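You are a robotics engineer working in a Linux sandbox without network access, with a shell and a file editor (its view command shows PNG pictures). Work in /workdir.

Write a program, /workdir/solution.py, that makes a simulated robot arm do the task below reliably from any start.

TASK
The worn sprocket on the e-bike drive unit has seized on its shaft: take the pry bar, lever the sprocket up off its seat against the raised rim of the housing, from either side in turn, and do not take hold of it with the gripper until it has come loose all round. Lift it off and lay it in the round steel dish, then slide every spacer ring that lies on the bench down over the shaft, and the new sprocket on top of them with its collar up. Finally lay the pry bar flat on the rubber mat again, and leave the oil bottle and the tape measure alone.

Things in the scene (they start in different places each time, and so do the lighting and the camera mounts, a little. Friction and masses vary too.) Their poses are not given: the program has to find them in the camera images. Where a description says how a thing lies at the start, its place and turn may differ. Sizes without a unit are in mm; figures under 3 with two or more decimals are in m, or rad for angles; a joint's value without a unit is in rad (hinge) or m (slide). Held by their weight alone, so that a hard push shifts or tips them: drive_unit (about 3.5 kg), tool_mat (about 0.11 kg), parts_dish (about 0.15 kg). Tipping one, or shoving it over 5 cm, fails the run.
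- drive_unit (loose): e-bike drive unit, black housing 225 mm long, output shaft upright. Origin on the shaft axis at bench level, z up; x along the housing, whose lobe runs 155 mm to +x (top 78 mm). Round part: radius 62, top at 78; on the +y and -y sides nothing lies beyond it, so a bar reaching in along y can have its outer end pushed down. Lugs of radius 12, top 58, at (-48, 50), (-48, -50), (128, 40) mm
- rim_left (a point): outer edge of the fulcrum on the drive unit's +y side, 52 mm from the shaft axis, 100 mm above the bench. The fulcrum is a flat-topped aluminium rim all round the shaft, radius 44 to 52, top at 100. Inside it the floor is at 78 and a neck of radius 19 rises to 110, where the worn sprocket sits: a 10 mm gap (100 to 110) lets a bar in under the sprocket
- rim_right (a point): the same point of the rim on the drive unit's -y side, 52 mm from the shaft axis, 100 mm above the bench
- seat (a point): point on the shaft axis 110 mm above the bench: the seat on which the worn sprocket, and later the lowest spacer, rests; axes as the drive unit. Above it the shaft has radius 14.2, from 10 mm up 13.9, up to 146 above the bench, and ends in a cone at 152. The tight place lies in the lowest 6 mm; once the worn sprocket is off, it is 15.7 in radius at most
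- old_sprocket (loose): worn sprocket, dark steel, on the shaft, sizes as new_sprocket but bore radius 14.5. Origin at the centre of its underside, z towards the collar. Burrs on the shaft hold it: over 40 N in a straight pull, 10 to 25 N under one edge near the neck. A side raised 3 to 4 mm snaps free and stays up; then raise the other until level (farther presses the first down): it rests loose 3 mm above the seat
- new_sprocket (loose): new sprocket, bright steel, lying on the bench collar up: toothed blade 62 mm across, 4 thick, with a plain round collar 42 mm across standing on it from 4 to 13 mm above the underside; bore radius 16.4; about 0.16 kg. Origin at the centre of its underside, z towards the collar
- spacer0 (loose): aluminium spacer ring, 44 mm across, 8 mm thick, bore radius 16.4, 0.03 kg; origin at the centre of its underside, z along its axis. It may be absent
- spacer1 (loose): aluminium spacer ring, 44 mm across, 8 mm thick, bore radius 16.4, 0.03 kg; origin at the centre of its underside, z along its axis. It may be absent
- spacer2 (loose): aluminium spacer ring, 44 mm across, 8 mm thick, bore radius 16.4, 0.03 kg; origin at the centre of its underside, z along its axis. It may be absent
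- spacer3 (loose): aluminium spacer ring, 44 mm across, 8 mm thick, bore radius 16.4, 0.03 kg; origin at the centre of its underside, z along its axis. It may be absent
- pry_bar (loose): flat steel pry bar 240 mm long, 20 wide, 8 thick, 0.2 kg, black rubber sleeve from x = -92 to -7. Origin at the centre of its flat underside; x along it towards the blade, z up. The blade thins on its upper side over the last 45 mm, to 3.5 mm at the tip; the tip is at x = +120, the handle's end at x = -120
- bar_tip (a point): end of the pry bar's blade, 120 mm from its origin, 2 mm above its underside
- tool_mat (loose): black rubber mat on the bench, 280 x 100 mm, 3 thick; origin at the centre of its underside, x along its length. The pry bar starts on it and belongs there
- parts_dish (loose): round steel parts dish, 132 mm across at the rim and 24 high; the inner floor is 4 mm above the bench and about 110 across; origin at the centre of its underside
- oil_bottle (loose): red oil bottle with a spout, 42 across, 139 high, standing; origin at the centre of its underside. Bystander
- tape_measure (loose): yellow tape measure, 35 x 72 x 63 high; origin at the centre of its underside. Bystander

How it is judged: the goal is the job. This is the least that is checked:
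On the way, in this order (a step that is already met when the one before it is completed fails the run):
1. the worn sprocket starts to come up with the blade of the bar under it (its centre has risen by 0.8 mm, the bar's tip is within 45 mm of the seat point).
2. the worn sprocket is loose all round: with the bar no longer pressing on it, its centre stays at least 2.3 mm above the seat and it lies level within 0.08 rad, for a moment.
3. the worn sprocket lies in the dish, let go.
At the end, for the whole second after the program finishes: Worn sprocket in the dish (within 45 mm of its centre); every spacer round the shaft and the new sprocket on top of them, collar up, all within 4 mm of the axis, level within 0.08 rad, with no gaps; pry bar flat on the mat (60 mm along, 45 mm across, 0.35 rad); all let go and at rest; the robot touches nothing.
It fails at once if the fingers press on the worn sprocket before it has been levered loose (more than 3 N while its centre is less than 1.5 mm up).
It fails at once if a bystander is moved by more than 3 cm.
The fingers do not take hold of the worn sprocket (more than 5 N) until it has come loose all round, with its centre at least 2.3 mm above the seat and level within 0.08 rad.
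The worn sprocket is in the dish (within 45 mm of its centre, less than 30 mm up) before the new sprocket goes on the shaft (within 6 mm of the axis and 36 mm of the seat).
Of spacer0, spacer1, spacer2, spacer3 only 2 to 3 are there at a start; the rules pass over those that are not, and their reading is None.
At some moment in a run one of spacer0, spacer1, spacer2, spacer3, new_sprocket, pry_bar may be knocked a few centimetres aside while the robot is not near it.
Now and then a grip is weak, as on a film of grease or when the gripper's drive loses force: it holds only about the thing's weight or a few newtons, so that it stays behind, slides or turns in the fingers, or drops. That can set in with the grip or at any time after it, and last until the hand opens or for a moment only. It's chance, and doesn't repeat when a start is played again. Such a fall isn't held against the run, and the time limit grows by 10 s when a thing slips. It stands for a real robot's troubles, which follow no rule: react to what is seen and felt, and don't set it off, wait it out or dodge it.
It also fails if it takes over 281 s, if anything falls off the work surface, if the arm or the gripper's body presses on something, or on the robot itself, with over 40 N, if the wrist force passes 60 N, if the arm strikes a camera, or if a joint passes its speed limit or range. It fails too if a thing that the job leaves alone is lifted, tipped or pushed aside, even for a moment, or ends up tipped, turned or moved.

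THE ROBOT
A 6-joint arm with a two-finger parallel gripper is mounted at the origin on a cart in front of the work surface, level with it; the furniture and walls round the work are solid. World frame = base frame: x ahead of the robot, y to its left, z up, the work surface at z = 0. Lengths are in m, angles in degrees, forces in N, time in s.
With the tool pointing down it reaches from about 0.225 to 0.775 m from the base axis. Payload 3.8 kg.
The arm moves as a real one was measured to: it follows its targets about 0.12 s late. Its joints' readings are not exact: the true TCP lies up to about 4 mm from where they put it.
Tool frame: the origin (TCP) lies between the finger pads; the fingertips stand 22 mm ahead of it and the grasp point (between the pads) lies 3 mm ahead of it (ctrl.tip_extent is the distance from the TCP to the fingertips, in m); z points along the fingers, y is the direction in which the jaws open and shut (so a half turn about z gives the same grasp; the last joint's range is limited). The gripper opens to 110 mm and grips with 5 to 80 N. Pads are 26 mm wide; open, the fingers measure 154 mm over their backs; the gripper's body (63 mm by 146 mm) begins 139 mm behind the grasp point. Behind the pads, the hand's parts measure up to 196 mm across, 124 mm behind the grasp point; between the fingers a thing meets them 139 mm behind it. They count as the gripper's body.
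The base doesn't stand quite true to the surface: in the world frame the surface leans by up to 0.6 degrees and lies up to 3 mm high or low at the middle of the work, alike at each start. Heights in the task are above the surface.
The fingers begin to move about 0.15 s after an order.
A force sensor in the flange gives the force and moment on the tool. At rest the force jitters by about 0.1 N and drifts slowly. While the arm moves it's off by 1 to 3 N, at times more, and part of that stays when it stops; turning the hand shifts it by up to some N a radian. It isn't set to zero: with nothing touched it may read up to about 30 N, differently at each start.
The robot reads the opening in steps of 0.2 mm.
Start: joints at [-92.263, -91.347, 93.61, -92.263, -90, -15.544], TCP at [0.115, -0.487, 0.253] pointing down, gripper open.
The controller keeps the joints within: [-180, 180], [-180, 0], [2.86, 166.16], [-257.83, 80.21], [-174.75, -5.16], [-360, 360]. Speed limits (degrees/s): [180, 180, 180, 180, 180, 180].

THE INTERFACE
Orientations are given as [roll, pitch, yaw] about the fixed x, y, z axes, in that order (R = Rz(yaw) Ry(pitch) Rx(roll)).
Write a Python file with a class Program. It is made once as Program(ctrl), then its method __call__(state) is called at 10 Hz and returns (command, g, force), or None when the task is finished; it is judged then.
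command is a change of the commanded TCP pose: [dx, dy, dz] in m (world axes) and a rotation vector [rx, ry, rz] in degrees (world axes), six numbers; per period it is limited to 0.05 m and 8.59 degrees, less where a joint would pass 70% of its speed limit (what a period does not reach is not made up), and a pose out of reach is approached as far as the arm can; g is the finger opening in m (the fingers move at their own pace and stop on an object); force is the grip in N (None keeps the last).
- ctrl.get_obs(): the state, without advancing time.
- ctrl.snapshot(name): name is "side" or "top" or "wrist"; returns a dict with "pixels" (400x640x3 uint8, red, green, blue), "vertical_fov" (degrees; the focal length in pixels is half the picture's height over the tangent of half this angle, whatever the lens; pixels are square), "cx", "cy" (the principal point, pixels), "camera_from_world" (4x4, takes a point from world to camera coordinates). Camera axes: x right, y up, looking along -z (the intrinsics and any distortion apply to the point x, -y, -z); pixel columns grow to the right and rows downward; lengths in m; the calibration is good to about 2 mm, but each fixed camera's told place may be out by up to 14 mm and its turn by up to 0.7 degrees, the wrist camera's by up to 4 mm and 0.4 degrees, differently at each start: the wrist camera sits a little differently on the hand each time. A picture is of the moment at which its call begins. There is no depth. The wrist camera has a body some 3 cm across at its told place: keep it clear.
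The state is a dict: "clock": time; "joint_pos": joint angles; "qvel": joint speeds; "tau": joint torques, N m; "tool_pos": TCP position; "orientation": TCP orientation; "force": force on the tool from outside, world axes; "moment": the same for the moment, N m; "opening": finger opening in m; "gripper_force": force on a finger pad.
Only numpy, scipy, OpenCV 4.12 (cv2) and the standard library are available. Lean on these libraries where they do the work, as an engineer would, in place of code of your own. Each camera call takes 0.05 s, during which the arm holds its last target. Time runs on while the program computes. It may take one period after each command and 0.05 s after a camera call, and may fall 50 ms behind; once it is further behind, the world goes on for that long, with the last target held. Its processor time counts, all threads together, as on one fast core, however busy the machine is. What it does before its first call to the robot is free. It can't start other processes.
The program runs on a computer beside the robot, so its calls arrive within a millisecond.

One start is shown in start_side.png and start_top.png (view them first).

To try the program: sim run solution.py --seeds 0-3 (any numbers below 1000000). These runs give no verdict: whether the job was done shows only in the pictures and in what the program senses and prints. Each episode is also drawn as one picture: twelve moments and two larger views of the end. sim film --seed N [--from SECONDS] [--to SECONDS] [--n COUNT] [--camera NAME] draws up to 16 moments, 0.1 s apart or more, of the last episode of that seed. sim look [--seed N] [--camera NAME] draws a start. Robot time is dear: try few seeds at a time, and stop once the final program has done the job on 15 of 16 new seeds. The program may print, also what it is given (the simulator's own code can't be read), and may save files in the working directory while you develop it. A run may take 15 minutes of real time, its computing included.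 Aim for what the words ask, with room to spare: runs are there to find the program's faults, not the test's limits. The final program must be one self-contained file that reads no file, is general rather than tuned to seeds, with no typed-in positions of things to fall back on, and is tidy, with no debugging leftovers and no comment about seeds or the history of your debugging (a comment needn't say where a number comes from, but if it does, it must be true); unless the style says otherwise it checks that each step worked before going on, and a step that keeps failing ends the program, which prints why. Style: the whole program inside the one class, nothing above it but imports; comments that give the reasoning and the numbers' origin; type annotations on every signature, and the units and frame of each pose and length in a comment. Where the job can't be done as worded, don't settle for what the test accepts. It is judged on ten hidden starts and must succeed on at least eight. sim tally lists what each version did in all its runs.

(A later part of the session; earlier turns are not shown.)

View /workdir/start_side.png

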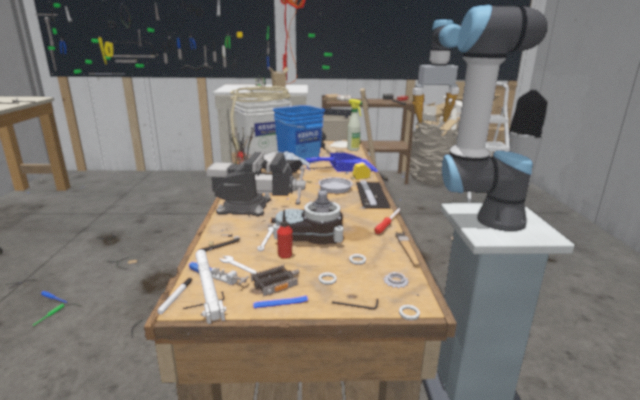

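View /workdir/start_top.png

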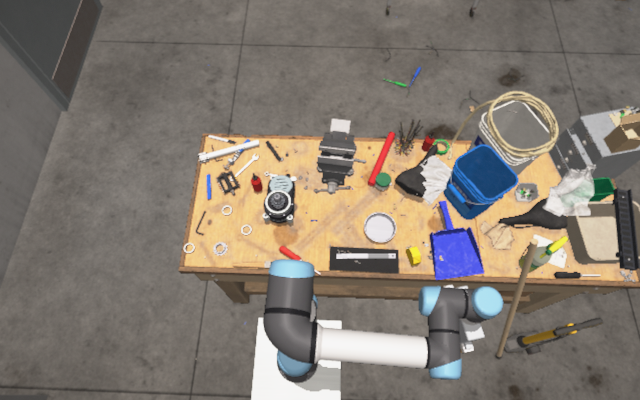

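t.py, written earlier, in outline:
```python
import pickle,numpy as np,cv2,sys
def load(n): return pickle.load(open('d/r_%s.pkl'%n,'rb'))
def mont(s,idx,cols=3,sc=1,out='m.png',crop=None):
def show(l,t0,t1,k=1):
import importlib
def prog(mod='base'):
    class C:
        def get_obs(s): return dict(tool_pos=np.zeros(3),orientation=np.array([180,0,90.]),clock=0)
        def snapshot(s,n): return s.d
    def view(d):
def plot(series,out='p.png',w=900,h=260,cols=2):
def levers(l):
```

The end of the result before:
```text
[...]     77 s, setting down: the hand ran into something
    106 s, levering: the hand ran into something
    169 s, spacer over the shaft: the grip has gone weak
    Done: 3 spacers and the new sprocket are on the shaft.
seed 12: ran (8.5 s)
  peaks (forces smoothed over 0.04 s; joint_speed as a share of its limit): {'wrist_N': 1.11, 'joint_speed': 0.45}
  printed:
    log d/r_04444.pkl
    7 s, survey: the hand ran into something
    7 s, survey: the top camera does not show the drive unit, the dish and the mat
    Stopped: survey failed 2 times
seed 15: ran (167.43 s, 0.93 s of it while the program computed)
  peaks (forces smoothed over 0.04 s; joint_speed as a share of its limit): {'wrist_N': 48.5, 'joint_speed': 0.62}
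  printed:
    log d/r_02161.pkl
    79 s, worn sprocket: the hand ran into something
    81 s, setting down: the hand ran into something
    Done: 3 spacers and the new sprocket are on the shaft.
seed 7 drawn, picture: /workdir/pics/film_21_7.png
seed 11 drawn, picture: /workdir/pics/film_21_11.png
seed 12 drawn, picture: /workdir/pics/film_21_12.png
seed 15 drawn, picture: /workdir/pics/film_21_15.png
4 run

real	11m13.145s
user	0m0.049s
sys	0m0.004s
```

```bash
cd /workdir; python3 - <<'E'
from t import *
for n,a,b in (('02858',37,42),('04444',0,8),('02161',75.5,82.5)):
    l,s=load(n); print(n,l[0]['force'])
    for x in [x for x in l if a<x['clock']<b][::(4 if n!='02161' else 1)]: print('%.1f'%x['clock'],x['tag'][-25:],(x['tool_pos']*1000).round(0),'yaw %.0f'%x['cmd'][3],x['force'].round(1),x['moment'].round(2),round(x['opening']*1000,1))
E
sed -n 1,3p d/r_02161.txt
```

View /workdir/pics/film_21_15.png

```text
02858 [ 2.859 -9.476  1.015]
37.1 ides/lever/withdraw/swing [446.  50. 103.] yaw 261 [ -1.5 -12.4  -1.4] [-0.88  0.12 -0.1 ] 16.7
37.5 ides/lever/withdraw/swing [446.  51. 118.] yaw 261 [ -2.7 -10.9  -1.8] [-0.43  0.06 -0.1 ] 16.7
37.9 sides/lever/withdraw/move [444.  37. 124.] yaw 261 [ -2.2 -11.1  -0.5] [-0.32  0.05 -0.11] 16.7
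38.3 /lever/withdraw/rise/move [442.  28. 137.] yaw 261 [ -1.7 -10.4  -2.2] [-0.29  0.04 -0.1 ] 16.7
38.7 /lever/withdraw/rise/move [443.  28. 185.] yaw 261 [ -0.8 -10.8   0.2] [-0.31  0.02 -0.09] 16.7
39.1 r_sides/lever/travel/move [443.  29. 191.] yaw 260 [ -1.5 -10.9  -0.9] [-0.35  0.03 -0.09] 16.7
39.5 r_sides/lever/travel/move [445.  45. 191.] yaw 249 [ -2.4 -11.3  -1.8] [-0.33  0.06 -0.08] 16.7
39.9 r_sides/lever/travel/move [451.  80. 191.] yaw 229 [ -2.7 -11.5  -0.7] [-0.32  0.06 -0.04] 16.7
40.3 r_sides/lever/travel/move [459. 131. 191.] yaw 202 [ -2.1 -10.4  -1.4] [-0.27  0.08  0.01] 16.7
40.7 r_sides/lever/travel/move [469. 192. 191.] yaw 171 [-0.9 -7.9 -1.6] [-0.19  0.05  0.07] 16.7
41.1 r_sides/lever/travel/move [479. 255. 191.] yaw 140 [ 1.4 -9.  -0.5] [-0.17  0.01  0.12] 16.7
41.5 osen/set_down/travel/move [484. 287. 192.] yaw 126 [ 1.3 -8.9 -1.1] [-0.33  0.01  0.1 ] 16.7
41.9 osen/set_down/travel/move [482. 258. 193.] yaw 136 [ 1.7 -7.8 -1.4] [-0.06 -0.02  0.11] 16.7
04444 [ 4.445 13.147 -3.376]
0.1 survey/look/travel/move [ 115. -486.  253.] yaw 103 [ 4.5 13.1 -3.6] [-0.64  0.09 -0.5 ] 110.6
0.6 survey/look/travel/move [ 129. -462.  255.] yaw 103 [ 3.3 12.1 -3.2] [-0.64  0.07 -0.48] 110.0
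0.9 survey/look/travel/move [ 168. -393.  262.] yaw 101 [ 3.6 13.1 -2.4] [-0.66  0.08 -0.52] 110.0
1.4 survey/look/travel/move [ 228. -287.  273.] yaw 99 [ 4.8 13.2 -3.8] [-0.66  0.03 -0.52] 110.0
1.8 survey/look/travel/move [ 300. -160.  285.] yaw 96 [ 2.1 12.6 -3.9] [-0.63 -0.01 -0.5 ] 110.0
2.1 survey/look/travel/move [373. -30. 297.] yaw 94 [ 4.4 13.9 -3.3] [-0.62  0.01 -0.53] 110.0
2.5 survey/look/travel/move [437.  84. 308.] yaw 92 [ 3.7 13.5 -2.8] [-0.58 -0.   -0.51] 110.0
3.0 survey/look/travel/move [483. 167. 316.] yaw 90 [ 3.5 13.8 -4.5] [-0.57  0.01 -0.52] 110.0
3.4 survey/look/travel/move [504. 205. 320.] yaw 90 [ 4.  13.8 -3. ] [-0.55  0.01 -0.52] 110.0
3.8 survey/look/travel/move [506. 208. 319.] yaw 90 [ 3.4 13.7 -3.1] [-0.64  0.03 -0.52] 110.0
4.2 survey/look/travel/move [506. 208. 269.] yaw 90 [ 3.2 14.5 -3.2] [-0.64  0.05 -0.51] 110.0
4.6 survey/look/travel/move [506. 208. 199.] yaw 90 [ 3.3 13.7 -4.1] [-0.64  0.04 -0.53] 110.0
5.0 survey/look/travel/move [506. 208. 192.] yaw 91 [ 3.9 13.9 -2.8] [-0.64  0.05 -0.54] 110.0
5.5 survey/look/travel/move [498. 200. 192.] yaw 105 [ 4.1 13.1 -4.3] [-0.6   0.03 -0.52] 110.0
5.8 survey/look/travel/move [478. 180. 192.] yaw 131 [ 5.  12.  -2.5] [-0.55  0.06 -0.44] 110.0
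6.2 survey/look/travel/move [453. 155. 192.] yaw 160 [ 3.8 13.  -3.3] [-0.48  0.12 -0.23] 110.0
6.7 survey/look/travel/move [435. 137. 192.] yaw 178 [ 5.  11.4 -2.2] [-0.47  0.19 -0.02] 110.0
7.1 wait [435. 137. 194.] yaw 178 [ 5.5 12.4 -3. ] [-0.44  0.21  0.01] 110.0
02161 [-2.161 -2.089  4.46 ]
75.5 remove_worn/pull_worn [514. 234. 182.] yaw 180 [-5.  -3.   2.7] [ 0.02 -0.03  0.  ] 39.0
75.6 remove_worn/pull_worn [514. 234. 184.] yaw 180 [-5.2 -2.9  3.3] [-0.01 -0.02 -0.01] 39.0
75.7 worn/set_down/travel/move [514. 233. 186.] yaw 180 [-5.8 -2.3  3. ] [ 0.06 -0.01 -0.02] 39.0
75.8 worn/set_down/travel/move [515. 230. 186.] yaw 180 [-5.7 -1.8  3.3] [ 0.12  0.02 -0.04] 39.0
75.9 worn/set_down/travel/move [517. 223. 186.] yaw 180 [-6.2 -1.6  3.9] [ 0.14  0.03 -0.02] 39.0
76.0 worn/set_down/travel/move [521. 211. 186.] yaw 180 [-5.9 -1.1  4.2] [ 0.13  0.02 -0.03] 39.0
76.1 worn/set_down/travel/move [525. 194. 186.] yaw 180 [-5.8 -2.5  3.8] [ 0.12  0.04 -0.01] 39.0
76.2 worn/set_down/travel/move [531. 173. 187.] yaw 180 [-5.2 -2.   3.9] [ 0.08  0.02 -0.04] 39.0
76.3 worn/set_down/travel/move [539. 148. 187.] yaw 180 [-5.7 -2.5  4.1] [ 0.09  0.01 -0.02] 39.0
76.4 worn/set_down/travel/move [547. 119. 187.] yaw 180 [-5.1 -1.9  3.9] [ 0.07  0.02 -0.02] 39.0
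76.5 worn/set_down/travel/move [555.  88. 187.] yaw 180 [-5.6 -2.4  3.9] [ 0.06 -0.02 -0.03] 39.0
76.6 worn/set_down/travel/move [565.  55. 188.] yaw 180 [-6.4 -1.1  4.5] [ 0.03 -0.03 -0.03] 39.0
76.7 worn/set_down/travel/move [574.  21. 188.] yaw 180 [-7.  -2.8  3.3] [ 0.01 -0.02 -0.01] 39.0
76.8 worn/set_down/travel/move [584. -14. 188.] yaw 180 [-5.2 -2.6  3. ] [-0.02 -0.03 -0.03] 39.0
76.9 worn/set_down/travel/move [594. -48. 189.] yaw 180 [-5.4 -2.1  3.2] [-0.05 -0.02 -0.03] 39.0
77.0 worn/set_down/travel/move [603. -82. 189.] yaw 180 [-4.9 -2.7  2.2] [-0.08 -0.02 -0.02] 39.0
77.1 worn/set_down/travel/move [ 612. -113.  189.] yaw 180 [-4.  -1.9  3.7] [-0.09 -0.03 -0.02] 39.0
77.2 worn/set_down/travel/move [ 620. -142.  189.] yaw 180 [-3.4 -3.5  3.9] [-0.12 -0.02 -0.01] 39.0
77.3 worn/set_down/travel/move [ 627. -168.  190.] yaw 180 [-5.1 -2.4  4.4] [-0.15 -0.04 -0.02] 39.0
77.4 worn/set_down/travel/move [ 633. -190.  190.] yaw 180 [-4.7 -3.1  3.8] [-0.14 -0.04 -0.03] 39.0
77.5 worn/set_down/travel/move [ 638. -208.  190.] yaw 180 [-5.1 -3.4  2.6] [-0.15 -0.05 -0.02] 39.0
77.6 worn/set_down/travel/move [ 642. -222.  190.] yaw 180 [-5.3 -3.3  2.9] [-0.18 -0.05 -0.03] 39.0
77.7 worn/set_down/travel/move [ 644. -230.  190.] yaw 180 [-5.4 -3.6  3. ] [-0.19 -0.04 -0.03] 39.0
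77.8 set_down/travel/move/wait [ 645. -234.  190.] yaw 180 [-5.3 -2.9  2.8] [-0.12 -0.05 -0.02] 39.0
77.9 remove_worn/set_down/move [ 646. -235.  189.] yaw 180 [-5.4 -2.9  3.6] [-0.03 -0.04 -0.02] 39.0
78.0 remove_worn/set_down/move [ 646. -235.  185.] yaw 180 [-4.7 -2.4  4.3] [-0.04 -0.02 -0.02] 39.0
78.1 remove_worn/set_down/move [ 646. -235.  176.] yaw 180 [-5.5 -2.4  5.1] [-0.02 -0.02 -0.03] 39.0
78.2 remove_worn/set_down/move [ 646. -235.  160.] yaw 180 [-5.4 -1.7  4.6] [-0.03 -0.01 -0.02] 39.0
78.3 remove_worn/set_down/move [ 646. -235.  140.] yaw 180 [-6.  -3.2  4.6] [-0.02  0.01 -0.01] 39.0
78.4 remove_worn/set_down/move [ 646. -235.  117.] yaw 180 [-4.6 -2.4  4. ] [-0.02 -0.   -0.02] 39.0
78.5 remove_worn/set_down/move [ 646. -235.   95.] yaw 180 [-4.  -2.8  3.4] [-0.02  0.02 -0.01] 39.0
78.6 remove_worn/set_down/move [ 646. -235.   74.] yaw 180 [-5.3 -2.9  4. ] [-0.02  0.03 -0.  ] 39.0
78.7 remove_worn/set_down/move [ 647. -238.   60.] yaw 180 [ -8.5 -26.2  32.4] [-4.29  0.58 -0.04] 38.4
78.8 remove_worn/set_down/move [ 645. -236.   50.] yaw 180 [-4.8 -8.6  1.7] [-1.36 -0.04 -0.11] 38.8
78.9 set_down/travel/rise/move [ 646. -238.   58.] yaw 180 [ -4.8 -13.3  -4.9] [-3.39  0.02 -0.06] 38.8
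79.0 set_down/travel/rise/move [ 646. -238.   66.] yaw 180 [-4.7 -2.   1.6] [ 0.09 -0.05 -0.02] 39.0
79.1 set_down/travel/rise/move [ 646. -238.   77.] yaw 180 [-4.9 -2.6  2.2] [-0.01 -0.01 -0.01] 39.0
79.2 set_down/travel/rise/move [ 646. -238.   93.] yaw 180 [-4.5 -2.5  2.5] [-0.01 -0.01 -0.01] 39.0
79.3 set_down/travel/rise/move [ 647. -238.  113.] yaw 180 [-5.5 -2.3  3.1] [-0.02 -0.03 -0.03] 39.0
79.4 set_down/travel/rise/move [ 647. -238.  134.] yaw 180 [-5.4 -3.2  2.5] [-0.02 -0.03 -0.02] 39.0
79.5 set_down/travel/rise/move [ 647. -238.  155.] yaw 180 [-4.3 -2.6  2.7] [-0.03 -0.04 -0.03] 39.0
79.6 set_down/travel/rise/move [ 647. -238.  172.] yaw 180 [-4.6 -2.8  2.6] [ 0.01 -0.03 -0.  ] 39.0
79.7 set_down/travel/rise/move [ 647. -238.  184.] yaw 180 [-5.2 -3.6  4.2] [-0.01 -0.03 -0.01] 39.0
79.8 set_down/travel/move [ 647. -238.  189.] yaw 180 [-4.8 -3.4  4.3] [-0.03 -0.01 -0.  ] 39.0
79.9 set_down/travel/move [ 646. -237.  190.] yaw 180 [-4.7 -2.9  3.7] [-0.04 -0.02 -0.02] 39.0
80.0 set_down/travel/move [ 646. -236.  190.] yaw 180 [-5.3 -2.9  3.5] [ 0.02 -0.   -0.01] 39.0
80.1 set_down/travel/move/wait [ 646. -235.  190.] yaw 180 [-5.2 -2.6  3.7] [ 0.    0.01 -0.01] 39.0
80.2 set_down/move [ 646. -235.  189.] yaw 180 [-5.1 -3.   4.2] [-0.01 -0.    0.  ] 39.0
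80.3 set_down/move [ 646. -235.  186.] yaw 180 [-4.4 -2.6  4.7] [-0.02 -0.02 -0.02] 39.0
80.4 set_down/move [ 646. -235.  176.] yaw 180 [-5.4 -2.8  5.4] [-0.03 -0.01 -0.02] 39.0
80.5 set_down/move [ 646. -235.  160.] yaw 180 [-5.2 -1.6  4.1] [-0.04 -0.   -0.03] 39.0
80.6 set_down/move [ 646. -235.  140.] yaw 180 [-5.2 -2.9  4.5] [-0.03 -0.03 -0.01] 39.0
80.7 set_down/move [ 646. -235.  117.] yaw 180 [-5.5 -1.7  6. ] [-0.04  0.02 -0.02] 39.0
80.8 set_down/move [ 646. -235.   95.] yaw 180 [-4.4 -2.2  2.9] [-0.02 -0.01 -0.02] 39.0
80.9 set_down/move [ 646. -235.   74.] yaw 180 [-5.6 -2.5  2.7] [-0.   -0.02 -0.01] 39.0
81.0 set_down/move [ 647. -238.   60.] yaw 180 [ -8.5 -25.7  32.4] [-4.23  0.57 -0.05] 38.4
81.1 set_down/move [ 645. -236.   50.] yaw 180 [-5.2 -8.7  1.6] [-1.34 -0.04 -0.11] 38.8
81.2 release/wait [ 646. -238.   58.] yaw 180 [-3.5 -6.1 -2.5] [-1.49 -0.32 -0.06] 38.8
81.3 release/wait [ 646. -241.   62.] yaw 180 [ -7.7 -47.    7.8] [-11.29   0.84  -0.17] 47.1
81.4 release/wait [ 646. -244.   64.] yaw 180 [-10.7 -49.5  13.7] [-11.79   1.36  -0.1 ] 55.1
81.5 release/wait [ 646. -245.   64.] yaw 180 [ -9.5 -50.   12.3] [-11.99   0.91  -0.22] 56.1
81.6 release/wait [ 646. -245.   64.] yaw 180 [ -9.3 -50.1  12.4] [-11.99   0.87  -0.23] 56.2
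81.7 release/rise/move [ 646. -245.   65.] yaw 180 [ -7.7 -49.6   6.3] [-12.13   0.51  -0.3 ] 56.2
81.8 release/rise/move [ 646. -244.   68.] yaw 180 [ -8.3 -36.8   6.6] [-8.62  0.85 -0.09] 56.2
81.9 release/rise/move [ 646. -240.   77.] yaw 180 [-5.6 -7.   4.8] [-0.82  0.07 -0.03] 56.6
82.0 release/rise/move [ 646. -238.   93.] yaw 180 [-4.4 -2.9  3.6] [ 0.04 -0.02 -0.01] 56.8
82.1 release/rise/move [ 647. -238.  113.] yaw 180 [-5.3 -1.6  3.7] [-0.02 -0.03 -0.03] 56.8
82.2 release/rise/move [ 647. -238.  135.] yaw 180 [-5.8 -2.8  4.4] [-0.01 -0.01 -0.01] 56.8
82.3 release/rise/move [ 647. -238.  155.] yaw 180 [-4.8 -2.4  5.2] [-0.02 -0.02 -0.  ] 56.8
82.4 release/rise/move [ 647. -238.  172.] yaw 180 [-4.2 -2.9  5.9] [-0.   -0.03 -0.01] 56.8
0.0 find_mat (0.9233 [ 422.5 -264.1    0. ] 95)
13.5 survey  None [514.6 233.3  99.5] -0.0004621 -16 [583.6  31.3  -0.5] [ 645.6 -234.7   11.5] [-1.4  1.7  0.3 -5.8  2.4  0.5]
14.9 find_mat (0.9148 [ 427.1 -270.6   -0.5] 95)
```

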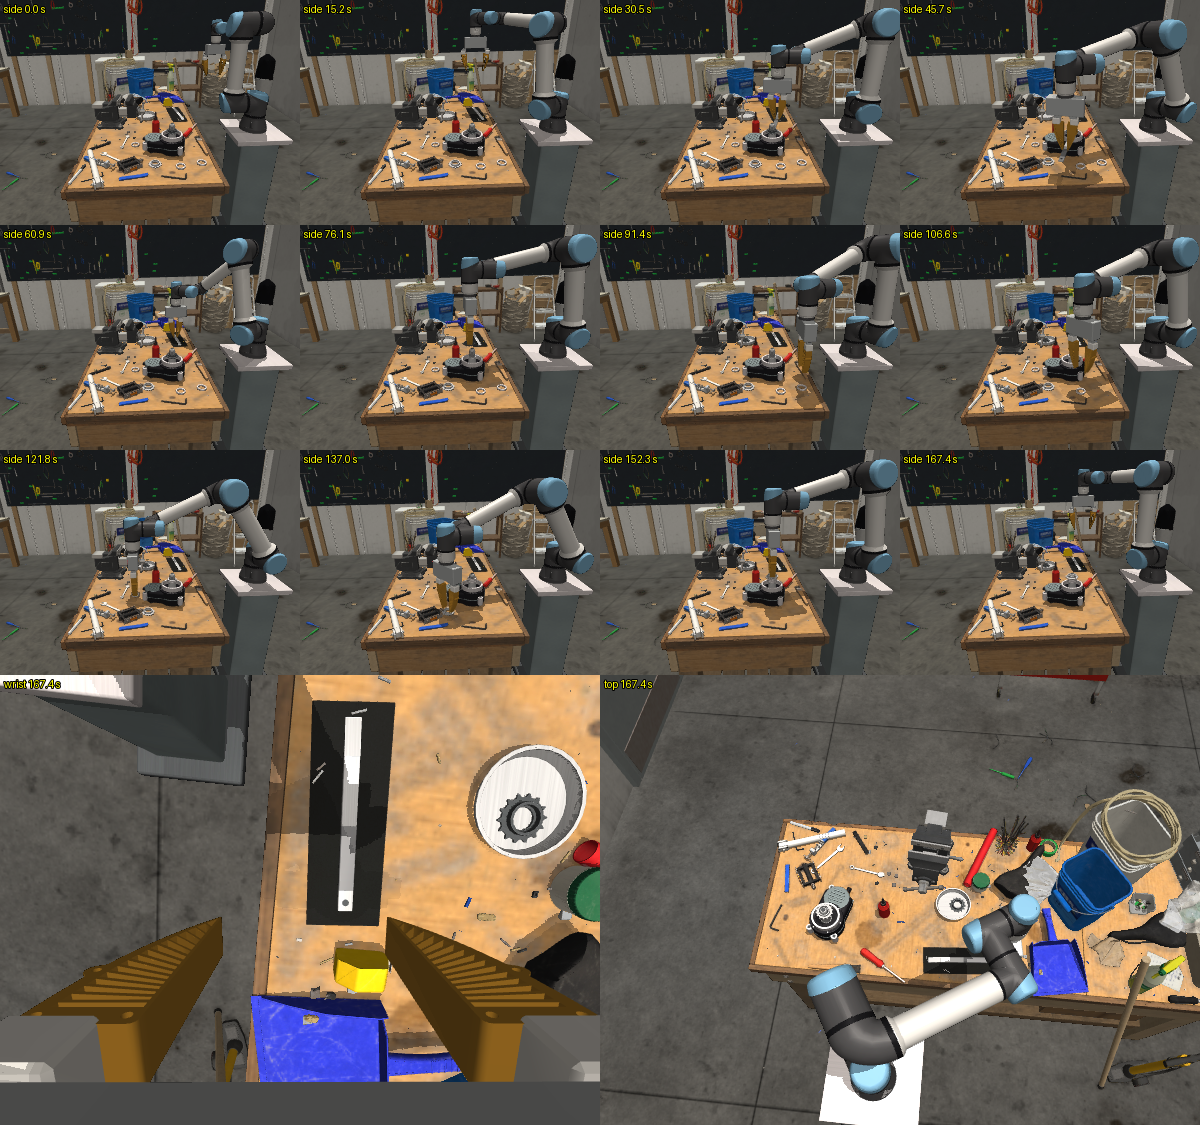

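```bash
cd /workdir; cat > off4.py <<'E'
from t import *
p,view=prog('solution'); ims=[]
for n in sys.argv[1:]:
    l,s=load(n); fix=s[7]['fix']; ax=s[7]['axis']; p.axis=ax
    vs=[]
    for d in s[:8]:
        v=view(d); p.eye_fix=fix; r,g,b=cv2.split(d['pixels'].astype(np.float32)); q=(r-b)/(r+b+10)
        ref=np.median(q[(v['wood']>50)&(v['red']<.1)]); f=((q>.55*ref)&(v['red']<.5)).astype(np.float32)
        if d['name']=='wrist': f[205:]=0
        v['free']=cv2.erode(f,np.ones((2,2))); vs.append(v)
    rim,_=p.peak(*p.match_round(vs[0],np.array([.55,0,.1]),(.35,.65),.002,(.044,.052,.056))); vs[0]['told'][:3,3]-=vs[0]['told'][:3,:3]@(ax-rim)
    x,y=np.mgrid[.85:.3:-.002,.5:-.5:-.002]
    occ=[np.max([p.sample(v,np.stack([x,y,x*0+z],-1),'free') for v in vs],0)<.5 for z in (.06,.085,.11)]
    im=(np.stack(occ,-1)*255).astype(np.uint8)
    for X in np.arange(.4,.81,.1): cv2.line(im,(0,int((.85-X)*500)),(500,int((.85-X)*500)),(0,90,0))
    for Y in np.arange(-.4,.41,.1): cv2.line(im,(int((.5-Y)*500),0),(int((.5-Y)*500),300),(0,90,0))
    ims.append(cv2.resize(im,None,fx=1.8,fy=1.8))
cv2.imwrite('m.png',np.vstack([np.hstack(ims[i:i+2]) for i in range(0,len(ims),2)]))
E
python3 off4.py 02161 05397 00406 04823 02858 07944
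```

View /workdir/m.png

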